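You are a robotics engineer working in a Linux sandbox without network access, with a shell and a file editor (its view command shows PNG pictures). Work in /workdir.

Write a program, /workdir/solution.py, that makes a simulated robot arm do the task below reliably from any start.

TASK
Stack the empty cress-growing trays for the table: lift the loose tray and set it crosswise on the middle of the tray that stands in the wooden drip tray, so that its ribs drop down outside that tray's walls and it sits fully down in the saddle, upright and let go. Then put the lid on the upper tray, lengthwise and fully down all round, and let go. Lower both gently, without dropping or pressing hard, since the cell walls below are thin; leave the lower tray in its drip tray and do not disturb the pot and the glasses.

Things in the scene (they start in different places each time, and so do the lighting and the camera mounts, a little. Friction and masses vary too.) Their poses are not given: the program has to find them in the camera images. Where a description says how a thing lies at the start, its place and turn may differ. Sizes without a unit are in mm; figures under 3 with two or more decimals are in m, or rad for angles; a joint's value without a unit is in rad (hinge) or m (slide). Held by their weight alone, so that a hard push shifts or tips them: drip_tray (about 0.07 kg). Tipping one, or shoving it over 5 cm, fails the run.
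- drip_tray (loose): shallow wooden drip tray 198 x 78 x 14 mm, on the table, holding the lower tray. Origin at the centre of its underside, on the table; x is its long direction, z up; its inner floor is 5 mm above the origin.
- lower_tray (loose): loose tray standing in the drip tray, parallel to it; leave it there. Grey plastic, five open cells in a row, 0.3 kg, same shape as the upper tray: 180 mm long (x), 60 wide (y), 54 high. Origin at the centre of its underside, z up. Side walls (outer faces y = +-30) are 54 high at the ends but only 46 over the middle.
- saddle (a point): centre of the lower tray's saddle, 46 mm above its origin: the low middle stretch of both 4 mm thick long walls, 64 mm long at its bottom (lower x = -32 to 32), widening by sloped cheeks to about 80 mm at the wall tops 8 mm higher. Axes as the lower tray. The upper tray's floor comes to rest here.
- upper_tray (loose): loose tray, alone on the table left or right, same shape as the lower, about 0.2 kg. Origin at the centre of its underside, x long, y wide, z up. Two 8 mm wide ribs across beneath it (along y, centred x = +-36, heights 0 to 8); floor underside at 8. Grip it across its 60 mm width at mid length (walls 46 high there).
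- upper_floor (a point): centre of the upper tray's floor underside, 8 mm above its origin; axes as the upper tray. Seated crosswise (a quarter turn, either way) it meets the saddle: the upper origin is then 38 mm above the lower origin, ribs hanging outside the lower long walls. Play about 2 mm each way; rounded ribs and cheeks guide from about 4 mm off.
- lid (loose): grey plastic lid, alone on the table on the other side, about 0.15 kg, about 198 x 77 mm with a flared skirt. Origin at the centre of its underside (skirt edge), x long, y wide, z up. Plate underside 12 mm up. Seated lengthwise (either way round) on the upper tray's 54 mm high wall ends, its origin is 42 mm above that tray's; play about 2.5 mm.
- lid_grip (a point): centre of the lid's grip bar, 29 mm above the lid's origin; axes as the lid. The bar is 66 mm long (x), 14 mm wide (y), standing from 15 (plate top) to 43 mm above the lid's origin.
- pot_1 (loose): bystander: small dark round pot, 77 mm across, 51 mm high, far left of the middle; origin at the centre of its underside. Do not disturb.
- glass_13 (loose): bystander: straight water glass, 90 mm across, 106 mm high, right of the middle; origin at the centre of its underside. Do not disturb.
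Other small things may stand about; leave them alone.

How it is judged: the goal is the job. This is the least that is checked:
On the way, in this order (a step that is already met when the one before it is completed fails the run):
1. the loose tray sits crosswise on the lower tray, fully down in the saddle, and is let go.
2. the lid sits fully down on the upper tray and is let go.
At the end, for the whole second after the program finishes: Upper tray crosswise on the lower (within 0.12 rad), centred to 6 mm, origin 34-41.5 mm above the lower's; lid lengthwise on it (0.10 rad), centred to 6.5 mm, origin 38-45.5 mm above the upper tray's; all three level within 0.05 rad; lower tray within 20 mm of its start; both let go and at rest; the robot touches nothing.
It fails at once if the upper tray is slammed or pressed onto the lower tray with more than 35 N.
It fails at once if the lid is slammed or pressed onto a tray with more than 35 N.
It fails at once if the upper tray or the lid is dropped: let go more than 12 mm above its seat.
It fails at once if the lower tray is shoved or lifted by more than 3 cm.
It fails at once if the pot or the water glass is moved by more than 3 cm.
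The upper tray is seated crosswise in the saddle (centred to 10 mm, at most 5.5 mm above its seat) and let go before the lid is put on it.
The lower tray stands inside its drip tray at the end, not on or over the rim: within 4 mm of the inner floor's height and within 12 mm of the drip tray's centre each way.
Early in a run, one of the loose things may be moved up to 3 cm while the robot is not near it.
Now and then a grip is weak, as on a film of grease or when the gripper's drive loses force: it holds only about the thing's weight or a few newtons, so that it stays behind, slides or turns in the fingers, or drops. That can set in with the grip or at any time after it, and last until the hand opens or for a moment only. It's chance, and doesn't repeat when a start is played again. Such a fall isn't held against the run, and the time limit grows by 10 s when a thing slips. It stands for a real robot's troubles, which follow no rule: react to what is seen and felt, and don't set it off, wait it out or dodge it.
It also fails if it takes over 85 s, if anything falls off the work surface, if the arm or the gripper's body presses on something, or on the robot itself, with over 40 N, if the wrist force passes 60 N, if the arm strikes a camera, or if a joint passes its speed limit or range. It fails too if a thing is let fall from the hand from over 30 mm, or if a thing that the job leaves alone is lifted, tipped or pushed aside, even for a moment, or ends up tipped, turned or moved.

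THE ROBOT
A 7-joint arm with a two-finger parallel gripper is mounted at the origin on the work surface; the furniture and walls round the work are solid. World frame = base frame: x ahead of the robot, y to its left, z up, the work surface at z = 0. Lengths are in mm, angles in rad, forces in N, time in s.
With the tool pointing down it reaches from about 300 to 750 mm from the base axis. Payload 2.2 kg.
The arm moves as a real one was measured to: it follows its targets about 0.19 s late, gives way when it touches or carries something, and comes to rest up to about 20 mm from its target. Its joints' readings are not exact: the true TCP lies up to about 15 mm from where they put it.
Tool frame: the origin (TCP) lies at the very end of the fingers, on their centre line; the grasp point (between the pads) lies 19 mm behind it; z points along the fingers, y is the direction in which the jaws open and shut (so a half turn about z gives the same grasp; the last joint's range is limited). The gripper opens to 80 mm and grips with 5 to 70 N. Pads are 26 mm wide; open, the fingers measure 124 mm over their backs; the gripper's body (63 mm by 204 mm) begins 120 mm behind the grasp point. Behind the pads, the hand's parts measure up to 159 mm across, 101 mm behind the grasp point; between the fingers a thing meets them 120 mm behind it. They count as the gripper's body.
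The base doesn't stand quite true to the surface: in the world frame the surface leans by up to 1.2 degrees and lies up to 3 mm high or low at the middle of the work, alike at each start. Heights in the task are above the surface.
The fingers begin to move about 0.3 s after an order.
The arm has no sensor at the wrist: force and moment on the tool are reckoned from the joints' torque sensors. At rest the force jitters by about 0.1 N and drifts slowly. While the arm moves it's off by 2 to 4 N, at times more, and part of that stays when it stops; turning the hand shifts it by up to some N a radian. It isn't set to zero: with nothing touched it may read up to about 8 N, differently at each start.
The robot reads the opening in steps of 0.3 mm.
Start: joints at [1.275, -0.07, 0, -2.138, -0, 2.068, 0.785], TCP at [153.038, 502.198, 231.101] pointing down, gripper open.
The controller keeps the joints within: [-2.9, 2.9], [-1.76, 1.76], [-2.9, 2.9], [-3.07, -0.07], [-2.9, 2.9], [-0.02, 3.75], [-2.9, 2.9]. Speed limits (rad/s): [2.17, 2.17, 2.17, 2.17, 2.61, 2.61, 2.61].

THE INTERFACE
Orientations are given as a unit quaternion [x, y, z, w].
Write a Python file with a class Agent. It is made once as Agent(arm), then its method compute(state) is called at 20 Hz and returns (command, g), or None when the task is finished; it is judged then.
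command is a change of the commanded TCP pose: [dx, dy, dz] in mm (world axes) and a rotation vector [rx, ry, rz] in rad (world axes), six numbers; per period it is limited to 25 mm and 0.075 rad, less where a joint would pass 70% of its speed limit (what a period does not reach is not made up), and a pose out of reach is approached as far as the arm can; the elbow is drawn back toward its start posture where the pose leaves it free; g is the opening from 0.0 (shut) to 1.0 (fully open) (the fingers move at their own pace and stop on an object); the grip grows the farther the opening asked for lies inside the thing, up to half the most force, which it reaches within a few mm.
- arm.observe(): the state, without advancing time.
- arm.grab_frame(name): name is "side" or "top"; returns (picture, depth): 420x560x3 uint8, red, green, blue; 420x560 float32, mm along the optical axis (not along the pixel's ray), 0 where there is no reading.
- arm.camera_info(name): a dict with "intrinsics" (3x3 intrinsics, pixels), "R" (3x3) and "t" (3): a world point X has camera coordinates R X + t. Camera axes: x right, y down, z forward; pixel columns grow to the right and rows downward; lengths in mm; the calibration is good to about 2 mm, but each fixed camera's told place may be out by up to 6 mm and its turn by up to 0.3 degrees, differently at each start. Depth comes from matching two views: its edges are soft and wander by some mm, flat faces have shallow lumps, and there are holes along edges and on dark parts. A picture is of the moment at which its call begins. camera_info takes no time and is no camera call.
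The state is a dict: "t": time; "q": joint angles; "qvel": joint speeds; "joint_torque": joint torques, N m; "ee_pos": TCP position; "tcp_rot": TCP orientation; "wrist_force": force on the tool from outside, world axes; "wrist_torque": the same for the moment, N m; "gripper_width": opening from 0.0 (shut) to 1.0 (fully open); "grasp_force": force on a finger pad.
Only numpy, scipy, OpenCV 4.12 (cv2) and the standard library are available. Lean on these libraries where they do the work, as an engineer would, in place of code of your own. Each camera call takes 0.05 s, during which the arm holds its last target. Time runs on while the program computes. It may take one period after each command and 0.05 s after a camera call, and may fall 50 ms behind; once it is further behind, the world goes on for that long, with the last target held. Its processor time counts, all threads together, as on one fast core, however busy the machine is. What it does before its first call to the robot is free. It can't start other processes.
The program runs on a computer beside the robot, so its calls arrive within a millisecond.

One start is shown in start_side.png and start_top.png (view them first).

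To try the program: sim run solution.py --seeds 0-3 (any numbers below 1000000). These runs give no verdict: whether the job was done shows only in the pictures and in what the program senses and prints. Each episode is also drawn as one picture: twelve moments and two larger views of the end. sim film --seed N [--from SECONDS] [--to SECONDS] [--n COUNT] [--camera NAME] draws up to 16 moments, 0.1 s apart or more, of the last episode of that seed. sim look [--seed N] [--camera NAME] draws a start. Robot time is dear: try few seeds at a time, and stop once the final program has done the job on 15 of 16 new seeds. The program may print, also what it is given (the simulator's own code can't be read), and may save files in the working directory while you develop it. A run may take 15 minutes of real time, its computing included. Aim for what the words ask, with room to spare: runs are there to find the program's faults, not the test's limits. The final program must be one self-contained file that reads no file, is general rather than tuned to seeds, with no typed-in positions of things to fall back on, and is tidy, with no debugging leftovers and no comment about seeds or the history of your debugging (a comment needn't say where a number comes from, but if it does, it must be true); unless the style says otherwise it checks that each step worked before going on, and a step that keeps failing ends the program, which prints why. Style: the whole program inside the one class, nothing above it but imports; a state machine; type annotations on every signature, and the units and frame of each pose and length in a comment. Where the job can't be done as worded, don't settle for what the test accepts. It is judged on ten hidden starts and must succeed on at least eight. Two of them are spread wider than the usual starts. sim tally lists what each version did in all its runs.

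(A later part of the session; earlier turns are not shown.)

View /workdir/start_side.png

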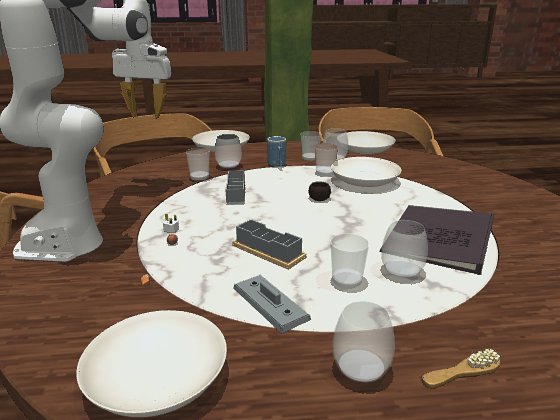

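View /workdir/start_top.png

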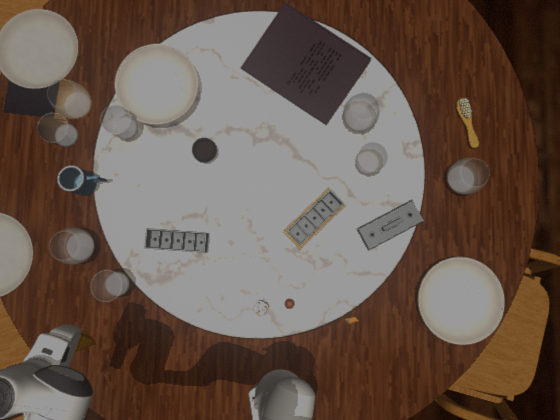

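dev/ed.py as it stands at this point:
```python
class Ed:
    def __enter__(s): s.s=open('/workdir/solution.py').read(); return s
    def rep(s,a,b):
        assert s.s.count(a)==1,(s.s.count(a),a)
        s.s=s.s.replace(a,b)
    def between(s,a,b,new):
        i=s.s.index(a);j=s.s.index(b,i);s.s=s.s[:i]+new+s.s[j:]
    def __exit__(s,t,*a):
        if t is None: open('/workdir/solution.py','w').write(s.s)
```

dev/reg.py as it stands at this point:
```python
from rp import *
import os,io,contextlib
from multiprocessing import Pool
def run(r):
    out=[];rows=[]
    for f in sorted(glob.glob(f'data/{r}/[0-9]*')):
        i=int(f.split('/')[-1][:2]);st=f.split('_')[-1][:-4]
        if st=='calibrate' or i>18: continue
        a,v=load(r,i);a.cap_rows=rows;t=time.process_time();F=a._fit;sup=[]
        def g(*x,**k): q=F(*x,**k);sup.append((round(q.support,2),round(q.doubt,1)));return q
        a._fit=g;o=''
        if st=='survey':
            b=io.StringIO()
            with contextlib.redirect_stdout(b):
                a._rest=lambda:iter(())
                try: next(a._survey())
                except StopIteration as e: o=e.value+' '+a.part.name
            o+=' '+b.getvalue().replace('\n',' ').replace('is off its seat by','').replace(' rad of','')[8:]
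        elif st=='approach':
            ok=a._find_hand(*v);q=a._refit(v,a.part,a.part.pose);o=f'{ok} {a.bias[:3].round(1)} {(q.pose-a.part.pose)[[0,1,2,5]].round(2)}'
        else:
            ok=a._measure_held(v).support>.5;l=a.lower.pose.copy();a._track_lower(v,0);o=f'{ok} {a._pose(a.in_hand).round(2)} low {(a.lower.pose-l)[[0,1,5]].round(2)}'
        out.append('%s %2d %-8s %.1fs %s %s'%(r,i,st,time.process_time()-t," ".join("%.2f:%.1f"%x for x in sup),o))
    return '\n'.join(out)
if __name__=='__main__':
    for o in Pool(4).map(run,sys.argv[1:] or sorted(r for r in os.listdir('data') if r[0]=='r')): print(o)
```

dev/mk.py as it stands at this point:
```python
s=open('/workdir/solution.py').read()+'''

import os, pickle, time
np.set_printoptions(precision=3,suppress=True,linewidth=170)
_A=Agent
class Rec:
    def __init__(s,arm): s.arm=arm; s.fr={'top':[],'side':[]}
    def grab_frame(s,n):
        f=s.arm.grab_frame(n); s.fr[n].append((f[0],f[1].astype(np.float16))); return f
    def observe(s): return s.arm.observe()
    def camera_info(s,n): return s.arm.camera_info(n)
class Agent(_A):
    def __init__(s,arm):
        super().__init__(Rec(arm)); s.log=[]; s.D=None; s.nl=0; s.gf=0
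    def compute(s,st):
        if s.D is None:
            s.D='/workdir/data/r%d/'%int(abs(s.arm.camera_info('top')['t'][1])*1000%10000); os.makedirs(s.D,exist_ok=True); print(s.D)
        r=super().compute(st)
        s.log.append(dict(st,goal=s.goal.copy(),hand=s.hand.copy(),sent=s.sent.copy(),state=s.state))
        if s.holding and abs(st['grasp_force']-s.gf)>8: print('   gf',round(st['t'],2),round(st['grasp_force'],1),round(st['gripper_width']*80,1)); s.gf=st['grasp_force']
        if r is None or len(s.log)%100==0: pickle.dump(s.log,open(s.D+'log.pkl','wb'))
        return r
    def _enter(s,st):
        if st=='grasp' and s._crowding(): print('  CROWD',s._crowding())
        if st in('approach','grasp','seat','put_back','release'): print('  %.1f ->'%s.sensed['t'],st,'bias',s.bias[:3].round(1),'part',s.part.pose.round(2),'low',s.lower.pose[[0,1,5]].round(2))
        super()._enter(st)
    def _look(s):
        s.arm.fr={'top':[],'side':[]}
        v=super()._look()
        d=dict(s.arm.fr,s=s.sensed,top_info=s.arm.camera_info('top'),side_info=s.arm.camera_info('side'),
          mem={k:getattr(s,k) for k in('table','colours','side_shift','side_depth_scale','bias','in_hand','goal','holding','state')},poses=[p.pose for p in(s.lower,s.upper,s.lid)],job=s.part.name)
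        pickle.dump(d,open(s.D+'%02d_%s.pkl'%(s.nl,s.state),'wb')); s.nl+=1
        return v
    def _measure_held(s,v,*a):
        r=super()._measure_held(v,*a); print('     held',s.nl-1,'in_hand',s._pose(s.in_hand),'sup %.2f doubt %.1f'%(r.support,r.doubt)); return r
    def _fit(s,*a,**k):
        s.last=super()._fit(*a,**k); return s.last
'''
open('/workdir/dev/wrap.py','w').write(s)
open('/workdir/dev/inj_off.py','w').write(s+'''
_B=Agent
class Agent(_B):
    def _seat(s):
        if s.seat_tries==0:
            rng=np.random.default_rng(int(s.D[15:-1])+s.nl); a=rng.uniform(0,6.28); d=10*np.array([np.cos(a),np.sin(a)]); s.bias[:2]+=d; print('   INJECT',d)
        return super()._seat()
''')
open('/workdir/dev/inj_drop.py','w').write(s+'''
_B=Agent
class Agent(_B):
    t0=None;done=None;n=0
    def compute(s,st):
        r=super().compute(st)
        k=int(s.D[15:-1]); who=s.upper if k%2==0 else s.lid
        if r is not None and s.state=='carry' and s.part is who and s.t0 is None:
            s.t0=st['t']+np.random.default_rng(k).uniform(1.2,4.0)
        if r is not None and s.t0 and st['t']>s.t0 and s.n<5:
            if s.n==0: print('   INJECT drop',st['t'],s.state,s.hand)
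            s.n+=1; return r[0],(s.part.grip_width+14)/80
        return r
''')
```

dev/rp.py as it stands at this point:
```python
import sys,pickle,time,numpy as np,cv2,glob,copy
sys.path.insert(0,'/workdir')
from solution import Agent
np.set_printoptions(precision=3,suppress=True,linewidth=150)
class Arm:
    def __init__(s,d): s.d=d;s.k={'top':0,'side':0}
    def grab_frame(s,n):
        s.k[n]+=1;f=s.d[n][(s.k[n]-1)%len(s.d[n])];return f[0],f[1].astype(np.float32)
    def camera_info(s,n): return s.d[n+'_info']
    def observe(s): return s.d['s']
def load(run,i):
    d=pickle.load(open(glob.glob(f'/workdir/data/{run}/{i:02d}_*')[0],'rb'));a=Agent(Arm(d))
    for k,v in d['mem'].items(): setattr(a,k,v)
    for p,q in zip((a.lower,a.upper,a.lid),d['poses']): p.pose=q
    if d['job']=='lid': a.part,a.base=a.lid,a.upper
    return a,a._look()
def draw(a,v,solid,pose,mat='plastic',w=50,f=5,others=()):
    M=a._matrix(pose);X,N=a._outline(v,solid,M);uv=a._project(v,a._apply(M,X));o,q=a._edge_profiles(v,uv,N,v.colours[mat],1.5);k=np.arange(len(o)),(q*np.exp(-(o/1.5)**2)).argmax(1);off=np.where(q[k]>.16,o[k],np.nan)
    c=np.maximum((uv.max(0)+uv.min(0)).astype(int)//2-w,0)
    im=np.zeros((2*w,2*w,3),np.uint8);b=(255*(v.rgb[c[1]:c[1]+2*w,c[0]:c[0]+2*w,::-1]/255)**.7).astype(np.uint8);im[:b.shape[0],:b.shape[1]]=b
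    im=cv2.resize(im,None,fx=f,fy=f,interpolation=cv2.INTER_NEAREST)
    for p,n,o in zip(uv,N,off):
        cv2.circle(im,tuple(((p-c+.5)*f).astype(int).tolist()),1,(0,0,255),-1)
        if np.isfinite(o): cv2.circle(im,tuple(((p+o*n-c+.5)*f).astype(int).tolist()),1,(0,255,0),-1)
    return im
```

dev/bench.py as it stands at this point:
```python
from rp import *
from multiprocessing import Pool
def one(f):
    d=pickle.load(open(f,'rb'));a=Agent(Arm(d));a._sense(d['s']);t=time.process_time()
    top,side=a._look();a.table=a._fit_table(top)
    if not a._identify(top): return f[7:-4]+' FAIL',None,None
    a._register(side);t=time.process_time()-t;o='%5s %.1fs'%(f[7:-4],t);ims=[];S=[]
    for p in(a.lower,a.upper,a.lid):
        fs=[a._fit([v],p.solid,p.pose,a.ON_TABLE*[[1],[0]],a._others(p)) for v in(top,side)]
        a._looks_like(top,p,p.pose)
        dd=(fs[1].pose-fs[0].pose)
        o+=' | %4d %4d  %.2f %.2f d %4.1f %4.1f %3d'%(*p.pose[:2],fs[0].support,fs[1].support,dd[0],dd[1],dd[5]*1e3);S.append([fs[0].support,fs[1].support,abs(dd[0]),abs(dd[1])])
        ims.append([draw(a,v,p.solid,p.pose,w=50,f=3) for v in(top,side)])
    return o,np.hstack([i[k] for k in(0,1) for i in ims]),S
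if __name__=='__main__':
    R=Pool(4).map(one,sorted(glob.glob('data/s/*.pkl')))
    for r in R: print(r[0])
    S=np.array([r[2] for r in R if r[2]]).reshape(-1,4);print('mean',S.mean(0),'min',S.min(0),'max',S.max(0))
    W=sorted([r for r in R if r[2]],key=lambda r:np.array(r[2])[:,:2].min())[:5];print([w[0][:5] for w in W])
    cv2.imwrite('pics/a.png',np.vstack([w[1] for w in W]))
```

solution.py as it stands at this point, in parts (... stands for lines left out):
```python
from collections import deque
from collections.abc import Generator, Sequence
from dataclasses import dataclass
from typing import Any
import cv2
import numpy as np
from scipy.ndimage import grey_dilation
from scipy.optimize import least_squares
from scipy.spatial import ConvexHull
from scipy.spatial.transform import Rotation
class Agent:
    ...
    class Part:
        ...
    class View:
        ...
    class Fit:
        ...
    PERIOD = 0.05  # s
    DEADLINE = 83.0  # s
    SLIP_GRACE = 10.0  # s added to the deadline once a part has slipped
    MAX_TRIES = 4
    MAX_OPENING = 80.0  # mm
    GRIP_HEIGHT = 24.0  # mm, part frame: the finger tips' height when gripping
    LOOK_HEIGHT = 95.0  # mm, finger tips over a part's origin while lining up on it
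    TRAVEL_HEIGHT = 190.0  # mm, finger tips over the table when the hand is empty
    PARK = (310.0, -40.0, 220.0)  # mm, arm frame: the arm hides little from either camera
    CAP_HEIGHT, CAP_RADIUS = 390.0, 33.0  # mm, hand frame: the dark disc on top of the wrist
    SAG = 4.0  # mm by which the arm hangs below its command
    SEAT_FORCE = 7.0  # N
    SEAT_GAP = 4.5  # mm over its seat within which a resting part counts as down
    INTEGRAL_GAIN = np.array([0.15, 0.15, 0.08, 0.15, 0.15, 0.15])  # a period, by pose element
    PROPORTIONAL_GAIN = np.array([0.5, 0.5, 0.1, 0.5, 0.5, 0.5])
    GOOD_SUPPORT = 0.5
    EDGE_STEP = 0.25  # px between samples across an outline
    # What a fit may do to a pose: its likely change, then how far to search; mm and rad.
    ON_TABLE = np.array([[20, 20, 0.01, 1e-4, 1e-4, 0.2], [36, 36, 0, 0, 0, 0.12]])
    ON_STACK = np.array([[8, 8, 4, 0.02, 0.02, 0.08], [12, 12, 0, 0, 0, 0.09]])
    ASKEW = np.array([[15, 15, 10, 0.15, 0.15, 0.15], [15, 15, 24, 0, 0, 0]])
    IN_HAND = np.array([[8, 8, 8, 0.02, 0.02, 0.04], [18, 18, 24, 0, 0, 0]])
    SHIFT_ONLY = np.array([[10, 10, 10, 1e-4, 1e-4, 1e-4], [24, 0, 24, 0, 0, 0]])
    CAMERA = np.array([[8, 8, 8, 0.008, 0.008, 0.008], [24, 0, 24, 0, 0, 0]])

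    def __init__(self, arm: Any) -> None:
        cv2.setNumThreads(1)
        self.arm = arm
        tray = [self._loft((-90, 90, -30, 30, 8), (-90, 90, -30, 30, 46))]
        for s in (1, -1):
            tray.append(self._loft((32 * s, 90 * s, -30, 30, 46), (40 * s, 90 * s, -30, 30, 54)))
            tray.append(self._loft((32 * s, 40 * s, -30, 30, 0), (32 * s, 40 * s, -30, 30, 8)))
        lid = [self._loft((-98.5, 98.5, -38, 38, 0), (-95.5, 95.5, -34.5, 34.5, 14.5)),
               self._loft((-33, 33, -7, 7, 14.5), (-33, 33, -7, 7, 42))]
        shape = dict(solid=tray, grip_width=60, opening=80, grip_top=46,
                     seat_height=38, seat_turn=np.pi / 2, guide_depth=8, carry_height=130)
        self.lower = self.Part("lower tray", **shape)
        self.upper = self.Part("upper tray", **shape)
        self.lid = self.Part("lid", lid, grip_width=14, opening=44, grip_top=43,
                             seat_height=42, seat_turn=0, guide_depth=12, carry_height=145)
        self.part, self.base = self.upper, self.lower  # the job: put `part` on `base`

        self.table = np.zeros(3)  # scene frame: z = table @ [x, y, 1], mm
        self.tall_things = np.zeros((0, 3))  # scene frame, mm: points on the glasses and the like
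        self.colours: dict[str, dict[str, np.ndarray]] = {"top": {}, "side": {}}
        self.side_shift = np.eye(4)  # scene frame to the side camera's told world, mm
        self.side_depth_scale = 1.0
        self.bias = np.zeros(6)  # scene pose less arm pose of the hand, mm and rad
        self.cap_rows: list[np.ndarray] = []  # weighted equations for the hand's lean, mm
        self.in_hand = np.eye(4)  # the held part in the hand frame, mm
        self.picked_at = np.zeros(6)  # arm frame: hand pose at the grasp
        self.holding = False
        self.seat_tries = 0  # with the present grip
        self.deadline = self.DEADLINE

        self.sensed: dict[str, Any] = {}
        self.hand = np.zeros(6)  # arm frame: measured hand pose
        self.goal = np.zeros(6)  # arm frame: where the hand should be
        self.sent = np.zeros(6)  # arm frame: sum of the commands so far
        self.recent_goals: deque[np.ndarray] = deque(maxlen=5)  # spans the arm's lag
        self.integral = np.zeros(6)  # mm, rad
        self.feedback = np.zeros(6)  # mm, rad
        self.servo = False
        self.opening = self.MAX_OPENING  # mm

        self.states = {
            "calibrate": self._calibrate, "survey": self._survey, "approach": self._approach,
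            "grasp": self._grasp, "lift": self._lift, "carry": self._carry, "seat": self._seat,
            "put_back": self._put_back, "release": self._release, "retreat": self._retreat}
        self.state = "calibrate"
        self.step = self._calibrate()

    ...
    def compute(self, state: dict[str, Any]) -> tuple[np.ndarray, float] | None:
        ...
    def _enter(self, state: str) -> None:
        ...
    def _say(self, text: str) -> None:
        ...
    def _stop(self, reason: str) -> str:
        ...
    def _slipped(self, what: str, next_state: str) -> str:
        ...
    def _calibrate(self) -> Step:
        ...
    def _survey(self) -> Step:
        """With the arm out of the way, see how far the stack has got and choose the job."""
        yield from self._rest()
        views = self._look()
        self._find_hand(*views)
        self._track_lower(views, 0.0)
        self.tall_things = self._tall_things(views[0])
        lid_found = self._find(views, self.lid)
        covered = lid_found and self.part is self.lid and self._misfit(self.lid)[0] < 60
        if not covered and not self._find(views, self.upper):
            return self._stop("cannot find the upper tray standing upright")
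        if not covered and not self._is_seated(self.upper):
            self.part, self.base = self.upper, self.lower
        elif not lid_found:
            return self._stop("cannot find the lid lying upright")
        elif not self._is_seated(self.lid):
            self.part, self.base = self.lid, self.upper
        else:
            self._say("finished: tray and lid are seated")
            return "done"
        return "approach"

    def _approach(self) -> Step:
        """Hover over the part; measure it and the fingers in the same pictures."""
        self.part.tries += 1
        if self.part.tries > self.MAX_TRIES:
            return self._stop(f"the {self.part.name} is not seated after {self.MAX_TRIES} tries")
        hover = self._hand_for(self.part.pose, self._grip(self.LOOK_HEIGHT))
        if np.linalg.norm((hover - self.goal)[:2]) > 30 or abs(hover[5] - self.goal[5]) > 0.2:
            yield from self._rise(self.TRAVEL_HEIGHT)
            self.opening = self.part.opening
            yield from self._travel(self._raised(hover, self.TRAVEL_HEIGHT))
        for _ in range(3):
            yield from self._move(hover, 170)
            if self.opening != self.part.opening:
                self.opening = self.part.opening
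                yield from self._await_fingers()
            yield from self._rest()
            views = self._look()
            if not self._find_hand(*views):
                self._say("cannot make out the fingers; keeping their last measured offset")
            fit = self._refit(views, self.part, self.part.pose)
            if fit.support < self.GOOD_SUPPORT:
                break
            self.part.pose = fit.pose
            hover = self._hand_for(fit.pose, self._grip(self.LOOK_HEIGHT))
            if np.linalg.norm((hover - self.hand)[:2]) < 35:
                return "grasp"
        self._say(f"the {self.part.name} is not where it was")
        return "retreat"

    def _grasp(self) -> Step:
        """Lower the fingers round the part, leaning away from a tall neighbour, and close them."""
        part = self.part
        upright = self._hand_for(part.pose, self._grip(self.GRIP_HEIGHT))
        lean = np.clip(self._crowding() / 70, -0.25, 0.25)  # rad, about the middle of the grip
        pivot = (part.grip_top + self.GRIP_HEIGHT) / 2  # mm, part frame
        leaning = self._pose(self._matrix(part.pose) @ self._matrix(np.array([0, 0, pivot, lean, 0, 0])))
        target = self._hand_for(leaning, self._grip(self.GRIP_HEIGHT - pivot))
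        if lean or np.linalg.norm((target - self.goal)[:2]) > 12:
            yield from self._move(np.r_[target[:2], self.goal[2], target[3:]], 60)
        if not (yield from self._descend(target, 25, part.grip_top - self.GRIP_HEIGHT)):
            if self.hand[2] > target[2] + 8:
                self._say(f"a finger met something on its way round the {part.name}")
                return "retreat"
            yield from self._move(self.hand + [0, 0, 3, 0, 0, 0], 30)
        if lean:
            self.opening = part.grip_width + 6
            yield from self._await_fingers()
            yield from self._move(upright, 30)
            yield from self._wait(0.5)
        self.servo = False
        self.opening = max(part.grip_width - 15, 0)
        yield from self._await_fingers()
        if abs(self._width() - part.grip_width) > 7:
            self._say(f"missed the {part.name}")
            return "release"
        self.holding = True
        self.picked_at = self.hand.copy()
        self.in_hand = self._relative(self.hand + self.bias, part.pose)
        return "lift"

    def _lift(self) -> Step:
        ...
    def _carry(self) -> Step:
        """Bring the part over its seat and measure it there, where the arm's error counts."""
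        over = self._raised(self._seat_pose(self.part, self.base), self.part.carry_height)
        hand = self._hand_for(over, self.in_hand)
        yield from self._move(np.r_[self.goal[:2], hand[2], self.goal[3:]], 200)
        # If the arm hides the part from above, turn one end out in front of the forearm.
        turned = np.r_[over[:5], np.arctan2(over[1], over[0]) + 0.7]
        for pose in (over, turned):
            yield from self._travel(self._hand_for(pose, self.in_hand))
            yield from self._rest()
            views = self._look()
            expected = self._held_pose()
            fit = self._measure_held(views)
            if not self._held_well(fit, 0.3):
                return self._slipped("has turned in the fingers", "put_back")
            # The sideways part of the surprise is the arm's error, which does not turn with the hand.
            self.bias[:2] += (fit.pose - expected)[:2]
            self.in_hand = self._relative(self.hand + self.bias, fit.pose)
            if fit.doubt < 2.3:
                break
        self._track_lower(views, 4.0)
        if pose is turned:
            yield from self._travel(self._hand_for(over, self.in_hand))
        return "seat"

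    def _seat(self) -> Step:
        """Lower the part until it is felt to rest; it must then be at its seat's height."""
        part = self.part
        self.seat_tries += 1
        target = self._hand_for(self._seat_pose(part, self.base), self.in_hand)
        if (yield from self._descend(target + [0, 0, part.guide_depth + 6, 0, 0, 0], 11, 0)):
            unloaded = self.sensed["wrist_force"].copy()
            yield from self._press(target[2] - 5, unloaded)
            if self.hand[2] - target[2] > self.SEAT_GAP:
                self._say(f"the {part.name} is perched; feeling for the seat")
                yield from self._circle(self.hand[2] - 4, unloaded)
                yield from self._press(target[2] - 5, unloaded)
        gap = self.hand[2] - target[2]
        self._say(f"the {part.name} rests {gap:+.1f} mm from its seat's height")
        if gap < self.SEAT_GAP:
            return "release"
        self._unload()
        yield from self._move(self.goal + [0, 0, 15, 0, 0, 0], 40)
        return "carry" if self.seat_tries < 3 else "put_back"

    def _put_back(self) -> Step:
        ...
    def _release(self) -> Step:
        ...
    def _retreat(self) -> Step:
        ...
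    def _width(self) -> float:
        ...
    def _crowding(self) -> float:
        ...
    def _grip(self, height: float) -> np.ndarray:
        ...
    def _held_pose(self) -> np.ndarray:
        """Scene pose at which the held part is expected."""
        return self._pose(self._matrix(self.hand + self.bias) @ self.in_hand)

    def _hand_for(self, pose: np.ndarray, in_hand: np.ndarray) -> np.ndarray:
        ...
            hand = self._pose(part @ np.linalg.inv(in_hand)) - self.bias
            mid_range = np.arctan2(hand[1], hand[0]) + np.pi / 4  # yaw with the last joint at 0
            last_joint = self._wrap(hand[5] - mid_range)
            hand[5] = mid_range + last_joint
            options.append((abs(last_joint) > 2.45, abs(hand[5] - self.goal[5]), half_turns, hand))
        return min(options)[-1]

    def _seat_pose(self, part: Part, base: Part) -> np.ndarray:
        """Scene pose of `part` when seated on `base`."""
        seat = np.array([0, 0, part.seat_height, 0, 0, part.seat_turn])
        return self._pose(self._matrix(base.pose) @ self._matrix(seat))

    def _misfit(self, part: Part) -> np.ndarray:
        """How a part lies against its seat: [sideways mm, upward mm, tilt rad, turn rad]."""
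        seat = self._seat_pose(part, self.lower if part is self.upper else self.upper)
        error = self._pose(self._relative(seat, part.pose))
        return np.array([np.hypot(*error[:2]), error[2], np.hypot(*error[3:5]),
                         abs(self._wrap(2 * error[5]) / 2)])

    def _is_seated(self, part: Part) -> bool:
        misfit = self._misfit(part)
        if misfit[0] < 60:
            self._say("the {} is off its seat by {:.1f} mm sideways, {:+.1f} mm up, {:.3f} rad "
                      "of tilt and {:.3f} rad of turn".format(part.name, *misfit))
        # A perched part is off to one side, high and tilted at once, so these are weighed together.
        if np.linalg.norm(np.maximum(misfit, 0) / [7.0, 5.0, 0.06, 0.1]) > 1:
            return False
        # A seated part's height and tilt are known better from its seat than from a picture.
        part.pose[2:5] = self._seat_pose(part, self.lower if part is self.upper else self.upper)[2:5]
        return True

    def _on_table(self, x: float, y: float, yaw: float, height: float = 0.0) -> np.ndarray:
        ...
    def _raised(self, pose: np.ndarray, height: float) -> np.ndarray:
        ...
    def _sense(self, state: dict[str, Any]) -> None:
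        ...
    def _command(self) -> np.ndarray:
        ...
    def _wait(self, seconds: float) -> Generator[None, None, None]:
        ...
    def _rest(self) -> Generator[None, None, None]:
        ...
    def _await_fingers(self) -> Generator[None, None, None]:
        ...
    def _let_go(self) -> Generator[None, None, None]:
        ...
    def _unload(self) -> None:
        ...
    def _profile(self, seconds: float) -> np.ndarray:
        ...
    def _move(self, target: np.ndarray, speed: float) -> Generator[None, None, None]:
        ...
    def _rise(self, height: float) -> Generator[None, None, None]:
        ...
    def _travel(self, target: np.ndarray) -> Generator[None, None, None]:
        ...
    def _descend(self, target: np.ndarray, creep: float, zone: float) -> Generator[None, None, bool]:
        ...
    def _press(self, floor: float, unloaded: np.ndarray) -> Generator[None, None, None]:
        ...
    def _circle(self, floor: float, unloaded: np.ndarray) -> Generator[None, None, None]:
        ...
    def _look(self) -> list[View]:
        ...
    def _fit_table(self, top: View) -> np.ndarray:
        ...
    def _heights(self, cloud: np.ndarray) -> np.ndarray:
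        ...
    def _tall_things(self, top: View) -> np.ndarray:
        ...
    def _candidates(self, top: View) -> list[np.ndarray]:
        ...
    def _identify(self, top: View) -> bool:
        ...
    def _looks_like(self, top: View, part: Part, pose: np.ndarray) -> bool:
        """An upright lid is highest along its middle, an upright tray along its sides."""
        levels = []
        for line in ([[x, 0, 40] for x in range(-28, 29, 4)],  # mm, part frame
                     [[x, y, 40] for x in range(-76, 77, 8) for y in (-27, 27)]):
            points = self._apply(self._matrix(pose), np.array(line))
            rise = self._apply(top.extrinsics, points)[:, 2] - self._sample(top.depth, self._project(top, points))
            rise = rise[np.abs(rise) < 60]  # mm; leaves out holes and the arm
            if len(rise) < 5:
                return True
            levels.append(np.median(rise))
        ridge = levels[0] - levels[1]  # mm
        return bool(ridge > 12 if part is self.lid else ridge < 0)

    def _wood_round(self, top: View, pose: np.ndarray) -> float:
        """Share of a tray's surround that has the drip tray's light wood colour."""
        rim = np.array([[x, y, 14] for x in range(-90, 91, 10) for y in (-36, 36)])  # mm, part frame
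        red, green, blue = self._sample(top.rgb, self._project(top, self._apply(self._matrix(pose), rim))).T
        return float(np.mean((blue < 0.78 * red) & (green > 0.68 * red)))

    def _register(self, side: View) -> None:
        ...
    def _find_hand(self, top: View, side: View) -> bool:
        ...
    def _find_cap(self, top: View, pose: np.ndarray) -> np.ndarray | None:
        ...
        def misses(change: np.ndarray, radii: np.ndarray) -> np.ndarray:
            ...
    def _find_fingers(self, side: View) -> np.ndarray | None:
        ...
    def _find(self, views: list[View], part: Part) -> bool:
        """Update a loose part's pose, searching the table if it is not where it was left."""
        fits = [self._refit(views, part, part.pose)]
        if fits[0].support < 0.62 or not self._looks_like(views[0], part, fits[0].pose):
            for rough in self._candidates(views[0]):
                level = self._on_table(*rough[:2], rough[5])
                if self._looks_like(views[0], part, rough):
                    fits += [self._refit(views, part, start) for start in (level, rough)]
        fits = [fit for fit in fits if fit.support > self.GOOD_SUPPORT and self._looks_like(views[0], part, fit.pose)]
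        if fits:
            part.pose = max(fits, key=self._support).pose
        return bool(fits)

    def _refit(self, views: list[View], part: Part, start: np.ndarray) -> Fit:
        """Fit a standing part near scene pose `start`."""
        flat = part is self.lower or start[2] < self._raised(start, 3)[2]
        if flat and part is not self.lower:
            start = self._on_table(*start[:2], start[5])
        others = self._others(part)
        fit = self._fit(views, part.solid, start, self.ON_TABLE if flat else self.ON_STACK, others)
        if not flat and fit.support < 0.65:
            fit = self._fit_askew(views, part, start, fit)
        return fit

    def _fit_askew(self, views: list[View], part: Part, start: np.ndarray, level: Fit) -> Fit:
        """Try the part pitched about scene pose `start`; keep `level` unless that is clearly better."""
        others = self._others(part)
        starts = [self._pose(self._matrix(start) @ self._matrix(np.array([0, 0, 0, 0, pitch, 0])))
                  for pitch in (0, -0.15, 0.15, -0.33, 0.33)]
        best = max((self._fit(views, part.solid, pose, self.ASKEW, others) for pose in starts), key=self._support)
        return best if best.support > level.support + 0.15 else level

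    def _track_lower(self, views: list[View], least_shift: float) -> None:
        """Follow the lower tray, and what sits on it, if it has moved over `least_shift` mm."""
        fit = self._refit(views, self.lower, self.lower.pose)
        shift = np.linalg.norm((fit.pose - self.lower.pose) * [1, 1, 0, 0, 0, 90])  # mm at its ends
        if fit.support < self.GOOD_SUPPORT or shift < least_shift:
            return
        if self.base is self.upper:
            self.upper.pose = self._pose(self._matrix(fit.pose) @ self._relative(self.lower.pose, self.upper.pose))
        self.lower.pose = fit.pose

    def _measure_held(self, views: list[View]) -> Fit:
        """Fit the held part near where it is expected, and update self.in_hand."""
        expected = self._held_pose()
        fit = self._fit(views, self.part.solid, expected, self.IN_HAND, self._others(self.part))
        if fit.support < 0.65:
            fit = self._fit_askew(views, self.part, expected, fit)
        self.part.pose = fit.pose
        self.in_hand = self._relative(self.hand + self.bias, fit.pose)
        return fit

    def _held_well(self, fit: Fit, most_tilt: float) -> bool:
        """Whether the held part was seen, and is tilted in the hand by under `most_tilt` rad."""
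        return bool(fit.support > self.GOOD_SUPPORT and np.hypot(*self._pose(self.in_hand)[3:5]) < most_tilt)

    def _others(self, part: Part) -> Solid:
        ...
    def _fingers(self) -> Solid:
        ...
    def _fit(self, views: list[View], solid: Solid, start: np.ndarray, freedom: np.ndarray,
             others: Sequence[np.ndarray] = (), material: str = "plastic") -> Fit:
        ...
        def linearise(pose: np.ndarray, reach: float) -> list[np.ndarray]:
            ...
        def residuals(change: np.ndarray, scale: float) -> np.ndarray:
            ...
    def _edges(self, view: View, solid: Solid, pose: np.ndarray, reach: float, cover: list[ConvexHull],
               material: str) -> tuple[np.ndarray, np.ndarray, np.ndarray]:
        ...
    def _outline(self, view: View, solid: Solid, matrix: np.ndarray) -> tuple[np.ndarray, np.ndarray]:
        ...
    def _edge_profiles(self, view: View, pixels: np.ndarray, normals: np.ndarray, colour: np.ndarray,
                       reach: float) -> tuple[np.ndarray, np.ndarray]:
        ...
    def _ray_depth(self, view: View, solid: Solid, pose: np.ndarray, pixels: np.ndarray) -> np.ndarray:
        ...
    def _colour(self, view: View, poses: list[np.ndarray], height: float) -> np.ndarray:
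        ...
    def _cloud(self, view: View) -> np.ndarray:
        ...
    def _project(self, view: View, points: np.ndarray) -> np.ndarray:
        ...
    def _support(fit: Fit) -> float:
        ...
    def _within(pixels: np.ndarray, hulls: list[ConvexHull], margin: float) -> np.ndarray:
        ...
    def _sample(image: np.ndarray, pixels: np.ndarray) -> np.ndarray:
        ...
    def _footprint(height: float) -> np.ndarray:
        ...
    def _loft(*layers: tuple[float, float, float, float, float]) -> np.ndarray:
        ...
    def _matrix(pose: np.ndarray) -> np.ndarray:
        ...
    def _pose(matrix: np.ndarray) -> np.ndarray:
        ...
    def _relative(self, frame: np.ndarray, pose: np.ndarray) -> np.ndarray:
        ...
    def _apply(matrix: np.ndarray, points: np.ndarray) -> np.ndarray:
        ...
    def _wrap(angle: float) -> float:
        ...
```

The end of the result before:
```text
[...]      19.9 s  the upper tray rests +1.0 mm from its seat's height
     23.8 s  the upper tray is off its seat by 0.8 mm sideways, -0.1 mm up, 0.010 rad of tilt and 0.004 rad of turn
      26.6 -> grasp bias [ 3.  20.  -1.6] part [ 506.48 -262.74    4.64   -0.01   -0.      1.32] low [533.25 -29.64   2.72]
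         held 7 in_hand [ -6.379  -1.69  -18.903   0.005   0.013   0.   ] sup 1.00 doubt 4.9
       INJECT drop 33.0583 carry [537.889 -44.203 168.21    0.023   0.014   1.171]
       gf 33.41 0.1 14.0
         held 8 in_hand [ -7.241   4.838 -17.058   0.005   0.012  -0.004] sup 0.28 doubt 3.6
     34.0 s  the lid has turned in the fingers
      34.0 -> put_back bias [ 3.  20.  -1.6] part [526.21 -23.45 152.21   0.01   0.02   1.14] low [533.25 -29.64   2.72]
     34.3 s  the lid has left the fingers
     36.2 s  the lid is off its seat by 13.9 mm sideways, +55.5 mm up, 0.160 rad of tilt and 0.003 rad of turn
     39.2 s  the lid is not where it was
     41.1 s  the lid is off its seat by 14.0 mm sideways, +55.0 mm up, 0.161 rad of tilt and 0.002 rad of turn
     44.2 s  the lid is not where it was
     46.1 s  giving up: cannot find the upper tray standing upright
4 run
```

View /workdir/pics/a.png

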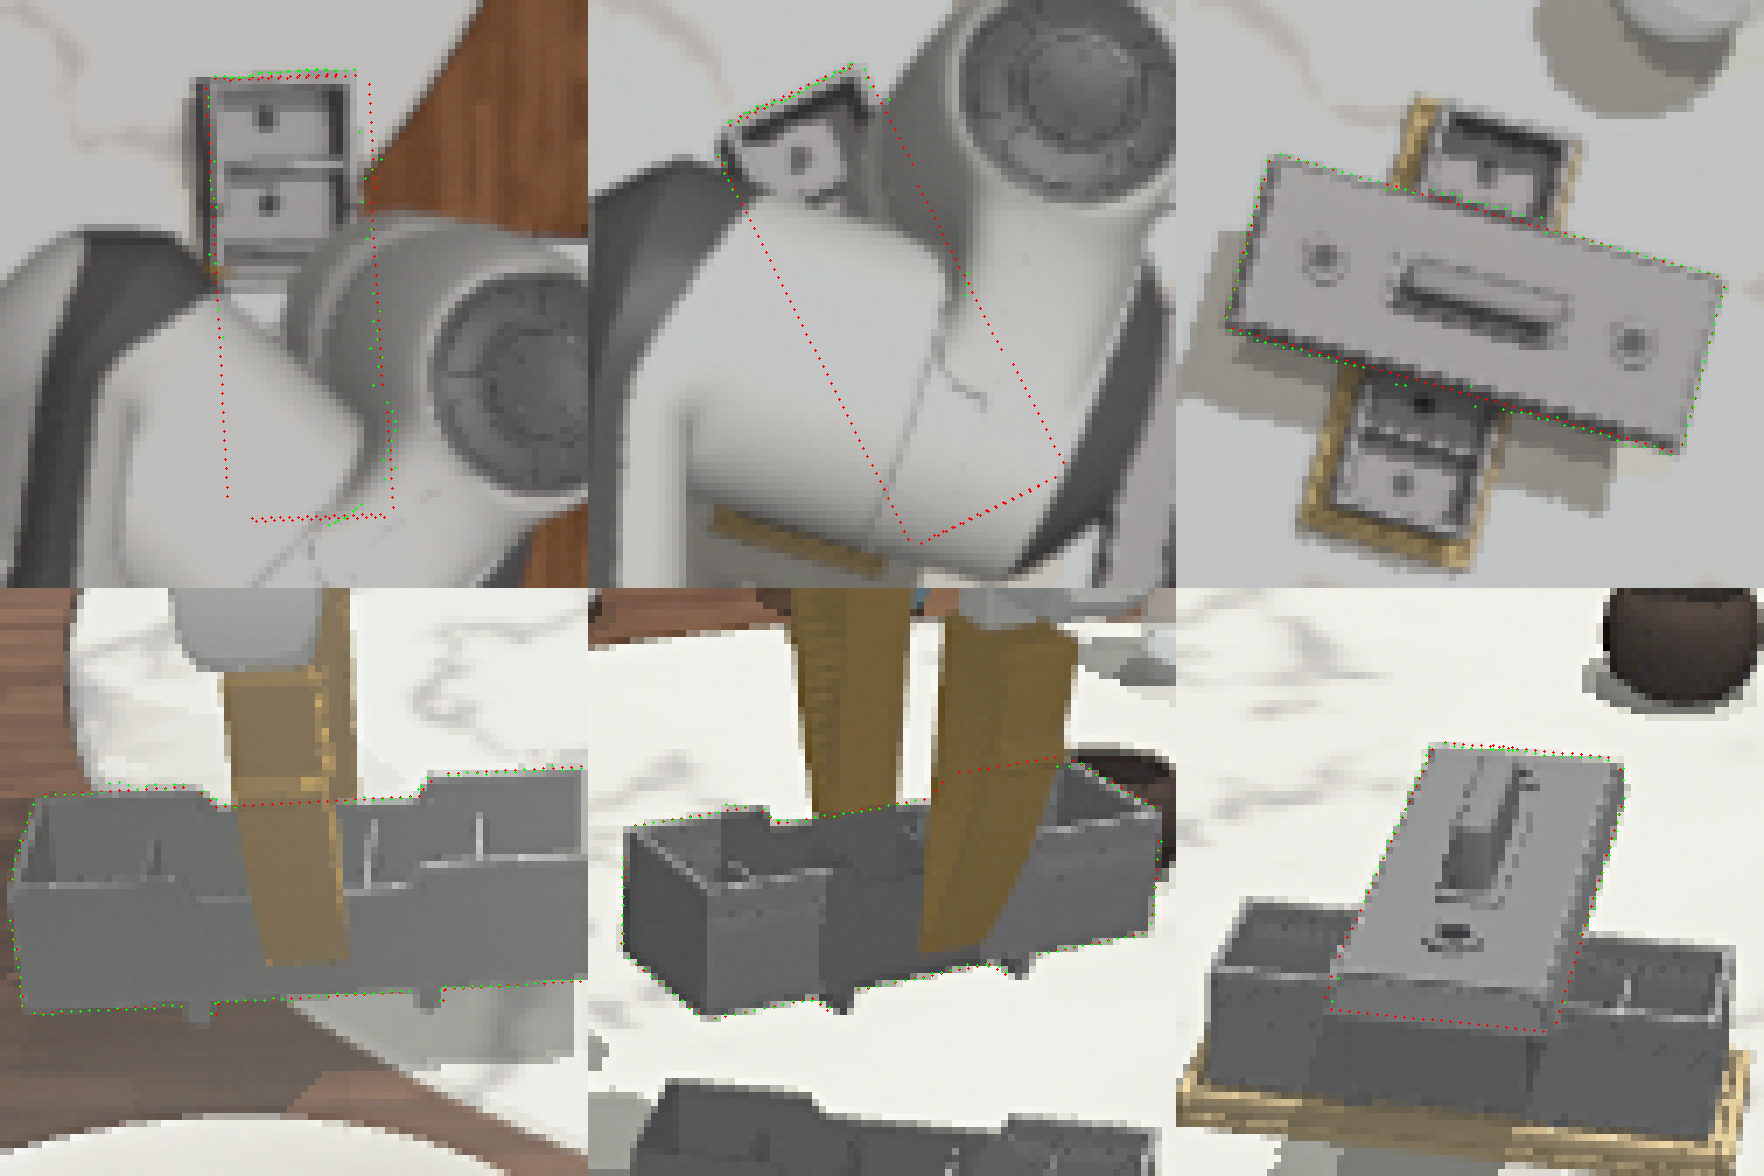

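```bash
cd /workdir; ls data/r590 data/r1895 data/r6203 | tr '\n' ' '; cat > dev/d10.py <<'E'
from rp import *
cols=[]
for spec in sys.argv[1:]:
    run,i=spec.split(':');a,v=load(run,int(i));print(np.array(a._candidates(v[0])),a.lower.pose)
    ims=[]
    for x in v:
        c=a._project(x,a.lower.pose[:3]+[0,-20,40]).astype(int);ims.append(cv2.resize(x.rgb[c[1]-60:c[1]+60,c[0]-70:c[0]+70,::-1].astype(np.uint8),None,fx=4,fy=4,interpolation=0))
    cols.append(np.vstack(ims))
cv2.imwrite('pics/a.png',np.hstack(cols))
E
python3 dev/d10.py r590:5 r1895:8 r6203:9
```

View /workdir/pics/a.png

```text
data/r1895: 00_calibrate.pkl 01_survey.pkl 02_approach.pkl 03_lift.pkl 04_carry.pkl 05_survey.pkl 06_approach.pkl 07_lift.pkl 08_survey.pkl log.pkl  data/r590: 00_calibrate.pkl 01_survey.pkl 02_approach.pkl 03_lift.pkl 04_carry.pkl 05_survey.pkl 06_approach.pkl 07_survey.pkl 08_approach.pkl 09_survey.pkl 10_approach.pkl 11_survey.pkl log.pkl  data/r6203: 00_calibrate.pkl 01_survey.pkl 02_approach.pkl 03_lift.pkl 04_carry.pkl 05_survey.pkl 06_approach.pkl 07_lift.pkl 08_carry.pkl 09_survey.pkl 10_approach.pkl 11_survey.pkl 12_approach.pkl 13_survey.pkl log.pkl [[ 540.68  -191.085    1.552   -0.017    0.005    0.131]
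 [ 601.311   59.309   37.042    0.003   -0.005    1.309]
 [ 886.178 -215.106   11.334   -0.016    0.542    0.   ]
 [ 889.839 -260.935    5.      -0.016    0.462    0.   ]
 [ 864.63   353.372   -7.037   -0.009    0.005    2.225]
 [ 757.183 -244.751   18.718   -0.07    -0.406    3.011]] [601.772  58.476   1.589  -0.016  -0.      2.798]
[[ 629.227  -37.87    49.697   -0.003   -0.       1.309]
 [ 499.274  109.384   23.478   -0.006   -0.013    0.393]
 [ 874.945 -209.142   13.404   -0.078    0.502    0.131]
 [ 881.184 -253.811   14.135    0.043    0.426    3.011]
 [ 855.458  355.275    7.999    0.002    0.013    2.225]
 [ 295.198 -469.202   11.416   -0.005    0.031    2.88 ]] [625.72  -34.611  12.426  -0.012   0.002   2.817]
[[ 531.7    -33.231   70.254    0.065    0.184    2.749]
 [ 881.522 -200.366    9.931   -0.08     0.52     0.131]
 [ 862.106  366.509    1.643    0.035    0.035    2.225]
 [ 565.871   -0.106   84.401    0.54     0.228    1.963]
 [ 885.059 -251.741   13.626    0.056    0.508    3.011]
 [ 532.467  -81.651   75.772   -0.207    0.472    0.393]] [533.249 -29.639   7.148  -0.011  -0.001   2.716]
```

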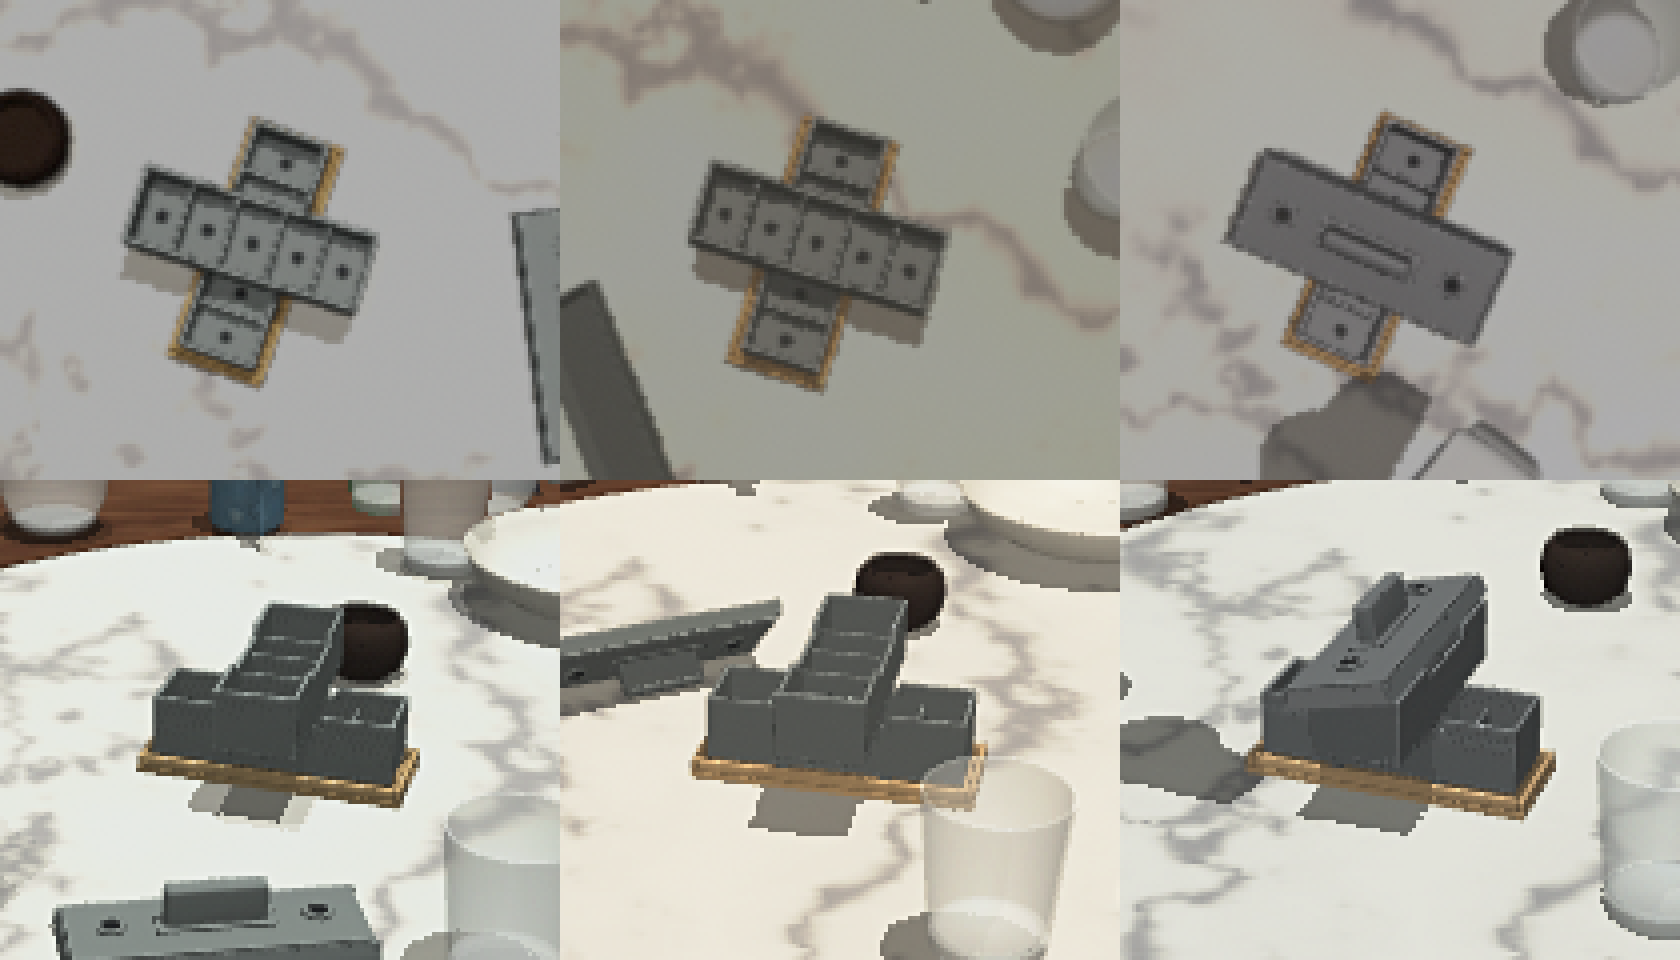

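```bash
cd /workdir/dev; python3 - <<'E'
from ed import Ed
with Ed() as e:
    e.rep('''"""An upright lid is highest along its middle, an upright tray along its sides."""''','''"""Whether the depth from above shows this part upright at a scene pose.

        A lid is highest along its middle, a tray along its sides.
        """''')
    e.between("            rise = self._apply(top.extr","    def _wood_round(","""            depth = self._sample(top.nearest, self._project(top, points))
            heights = 40 + self._apply(top.extrinsics, points)[:, 2] - depth  # mm over its origin
            heights = heights[(heights < 110) & (depth < 5000)]  # leaves out the arm and holes
            if len(heights) < 5:
                return True
            levels.append(np.median(heights))
        middle, sides = levels
        self.dbg = levels
        if part is self.lid:
            return bool(middle - sides > 12 and abs(middle - 44) < 14)
        return bool(middle - sides < 0 and abs(sides - 42) < 16)

""")
    e.between("        fits = [self._refit(views, part, part.pose)]","    def _refit(",'''        fits = self._plausible_fits(views, part, [part.pose])
        if not fits or fits[0].support < 0.7:
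            fits += self._plausible_fits(views, part, [self._seat_pose(part)])
        if not any(fit.support > 0.65 for fit in fits):
            for rough in self._candidates(views[0]):
                starts = [self._on_table(*rough[:2], rough[5]), rough]
                if any(self._looks_like(views[0], part, start) for start in starts):
                    fits += self._plausible_fits(views, part, starts)
        if fits:
            part.pose = max(fits, key=self._support).pose
        return bool(fits)

    def _plausible_fits(self, views: list[View], part: Part, starts: list[np.ndarray]) -> list[Fit]:
        """The fits from these scene poses that both the outline and the depth bear out."""
        fits = [self._refit(views, part, start) for start in starts]
        return [fit for fit in fits if fit.support > self.GOOD_SUPPORT and self._looks_like(views[0], part, fit.pose)]

''')
    e.rep("flat = part is self.lower or start[2] < self._raised(start, 3)[2]","flat = part is self.lower or self._heights(start[:3]) < 4")
    e.rep("Try the part pitched about","Try the part tilted about")
    e.between("        starts = [self._pose(self._matrix(start) @","        best = max((self._fit","""        tilts = [(0, 0), (-0.2, 0), (0.2, 0), (0, -0.15), (0, 0.15), (0, -0.33), (0, 0.33)]  # rad, part frame
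        starts = [self._pose(self._matrix(start) @ self._matrix(np.array([0, 0, 0, *tilt, 0]))) for tilt in tilts]
""")
    e.rep("[15, 15, 24, 0, 0, 0]])\n    IN_HAND","[24, 24, 18, 0, 0, 0]])\n    IN_HAND")
    e.rep("""            fit = self._refit(views, self.part, self.part.pose)
            if fit.support < self.GOOD_SUPPORT:
                break
            self.part.pose = fit.pose
            hover = self._hand_for(fit.pose, self._grip(self.LOOK_HEIGHT))
""","""            if self._heights(self.part.pose[:3]) < 4:  # on the stack it is seen better from afar
                fit = self._refit(views, self.part, self.part.pose)
                if fit.support < self.GOOD_SUPPORT:
                    break
                self.part.pose = fit.pose
            hover = self._hand_for(self.part.pose, self._grip(self.LOOK_HEIGHT))
""")
    # the seat follows from the part
    e.rep('''    def _seat_pose(self, part: Part, base: Part) -> np.ndarray:
        """Scene pose of `part` when seated on `base`."""
''','''    def _seat_pose(self, part: Part) -> np.ndarray:
        """Scene pose of the upper tray or the lid when seated on the tray below."""
        base = self.lower if part is self.upper else self.upper
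''')
    e.s=e.s.replace("self._seat_pose(part, self.lower if part is self.upper else self.upper)","self._seat_pose(part)").replace("self._seat_pose(self.part, self.base)","self._seat_pose(self.part)").replace("self._seat_pose(part, self.base)","self._seat_pose(part)")
    e.rep("self.part, self.base = self.upper, self.lower  # the job: put `part` on `base`","self.part = self.upper  # the part being dealt with")
    e.rep("self.part, self.base = self.upper, self.lower","self.part = self.upper")
    e.rep("self.part, self.base = self.lid, self.upper","self.part = self.lid")
    e.rep("if self.base is self.upper:","if self.part is self.lid:")
    # the lift only checks; the grip's own geometry is the better estimate
    e.rep("""        self.part.pose = fit.pose
        self.in_hand = self._relative(self.hand + self.bias, fit.pose)
        return fit""","""        self.part.pose = fit.pose
        return fit""")
    e.rep("is expected, and update self.in_hand.","is expected.")
    e.rep("        return bool(fit.support > self.GOOD_SUPPORT and np.hypot(*self._pose(self.in_hand)[3:5]) < most_tilt)","        tilt = np.hypot(*self._pose(self._relative(self.hand, fit.pose))[3:5])\n        return bool(fit.support > self.GOOD_SUPPORT and tilt < most_tilt)")
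    e.rep("""        self.in_hand = self._relative(self.hand + self.bias, part.pose)
""","""        self.in_hand = self._relative(self.hand + self.bias, part.pose)
        self.in_hand[1, 3] = 0  # the jaws centre it
""")
E
cd ..; sed -i "s/'in_hand',s._pose(s.in_hand),'sup/'in_hand',s._pose(s._relative(s.hand+s.bias,r.pose)),'sup/" dev/mk.py; python3 dev/mk.py; sed -i "s/a.part,a.base=a.lid,a.upper/a.part=a.lid/" dev/rp.py; sed -i "s/        a._looks_like(top,p,p.pose)/        a._looks_like(top,p,p.pose);o+=' R %d %d'%tuple(a.dbg)/" dev/bench.py;  OMP_NUM_THREADS=1 python3 dev/bench.py | awk '{o=$1; for(i=2;i<=NF;i++) if($i=="R") o=o"  "$(i+1)"/"$(i+2); print o}' | paste - - -; OMP_NUM_THREADS=1 python3 dev/reg.py | grep survey | grep -v ' 1 survey' | sed -E 's/[0-9.]+:[0-9.inf]+ //g' | cut -c1-200
```

```text
1400  19/33  20/33  43/15	1651  21/28  23/32  44/16	1895  21/29  19/28  42/15
2036  18/32  21/36  44/15	2220  19/32  18/36  43/16	2931  21/31  22/37  42/17
3004  18/30  23/30  41/17	3245  16/30  21/31  42/18	3347  18/30  23/29  43/19
3359  18/29  21/40  43/18	350  20/32  23/29  42/17	3807  20/32  21/35  44/17
3921  22/31  19/40  41/16	3985  19/32  22/35  45/16	4156  18/30  22/38  42/16
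4393  21/30  20/38  43/18	4494  16/27  21/34  44/18	4650  20/29  16/36  41/15
5352  18/29  16/36  42/16	5441  21/34  22/30  44/18	560  20/31  21/34  45/20
590  19/33  20/29  42/17	6203  19/29  27/33  41/17	6436  21/32  23/35  42/17
649  17/31  21/34  44/16	6671  20/30  18/35  41/18	7523  19/33  25/31  43/17
7861  21/30  20/29  44/17	7970  20/30  19/39  43/17	8148  19/29  24/34  43/19
8295  20/30  17/36  44/18	8608  18/28  23/36  41/18	9407  19/34  21/36  42/16
mean	['	
r1651  5 survey   0.4s approach lid  the upper tray  4.0 mm sideways, +0.1 mm up, 0.007 tilt and 0.001 turn 
r1651  9 survey   0.3s done lid  the lid  3.7 mm sideways, +0.0 mm up, 0.004 tilt and 0.002 turn  44.5 s  finished: tray and lid are seated 
r1895  5 survey   0.4s approach lid  the upper tray  1.0 mm sideways, -0.7 mm up, 0.008 tilt and 0.012 turn 
r1895  8 survey   2.9s done lid  the upper tray  0.8 mm sideways, -0.7 mm up, 0.008 tilt and 0.003 turn  37.0 s  giving up: cannot find the lid lying upright 
r2220  5 survey   2.0s done upper tray  giving up: cannot find the upper tray standing upright 
r2220  9 survey   0.3s done lid  the lid  2.1 mm sideways, +0.0 mm up, 0.002 tilt and 0.005 turn  42.0 s  finished: tray and lid are seated 
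r3359  5 survey   0.4s approach lid  the upper tray  1.5 mm sideways, +0.2 mm up, 0.007 tilt and 0.009 turn 
r3359  9 survey   0.3s done lid  the lid  3.1 mm sideways, -0.4 mm up, 0.009 tilt and 0.016 turn  48.3 s  finished: tray and lid are seated 
r3985  6 survey   0.4s approach lid  the upper tray  3.2 mm sideways, +0.8 mm up, 0.005 tilt and 0.005 turn 
r3985 10 survey   0.3s done lid  the lid  2.5 mm sideways, +2.6 mm up, 0.009 tilt and 0.007 turn  47.7 s  finished: tray and lid are seated 
r4393  5 survey   0.4s approach lid  the upper tray  1.6 mm sideways, +0.1 mm up, 0.007 tilt and 0.001 turn 
r4393  9 survey   0.3s done lid  the lid  2.4 mm sideways, -0.7 mm up, 0.004 tilt and 0.015 turn  46.5 s  finished: tray and lid are seated 
r590  5 survey   0.9s approach lid  the upper tray  1.1 mm sideways, +0.6 mm up, 0.005 tilt and 0.036 turn 
r590  7 survey   0.8s approach lid  the upper tray  1.1 mm sideways, +0.5 mm up, 0.004 tilt and 0.035 turn 
r590  9 survey   0.9s approach lid  the upper tray  1.1 mm sideways, +0.5 mm up, 0.004 tilt and 0.035 turn 
r590 11 survey   0.9s approach lid  the upper tray  1.2 mm sideways, +0.5 mm up, 0.004 tilt and 0.035 turn 
r6203  5 survey   0.4s approach lid  the upper tray  0.8 mm sideways, -0.1 mm up, 0.010 tilt and 0.004 turn 
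r6203  9 survey   0.8s approach lid  the lid  11.8 mm sideways, -0.9 mm up, 0.004 tilt and 0.012 turn 
r6203 11 survey   0.8s approach lid  the lid  11.7 mm sideways, -0.9 mm up, 0.003 tilt and 0.012 turn 
r6203 13 survey   0.7s approach lid  the lid  11.8 mm sideways, -0.8 mm up, 0.003 tilt and 0.012 turn 
r7861  6 survey   0.9s done upper tray  giving up: cannot find the upper tray standing upright 
r7861 10 survey   0.3s done lid  the lid  2.9 mm sideways, +0.7 mm up, 0.006 tilt and 0.025 turn  54.5 s  finished: tray and lid are seated 
r8608  5 survey   0.3s approach lid  the upper tray  3.1 mm sideways, +0.2 mm up, 0.004 tilt and 0.001 turn 
r8608  9 survey   0.3s done lid  the lid  4.6 mm sideways, -1.9 mm up, 0.007 tilt and 0.005 turn  44.6 s  finished: tray and lid are seated
```

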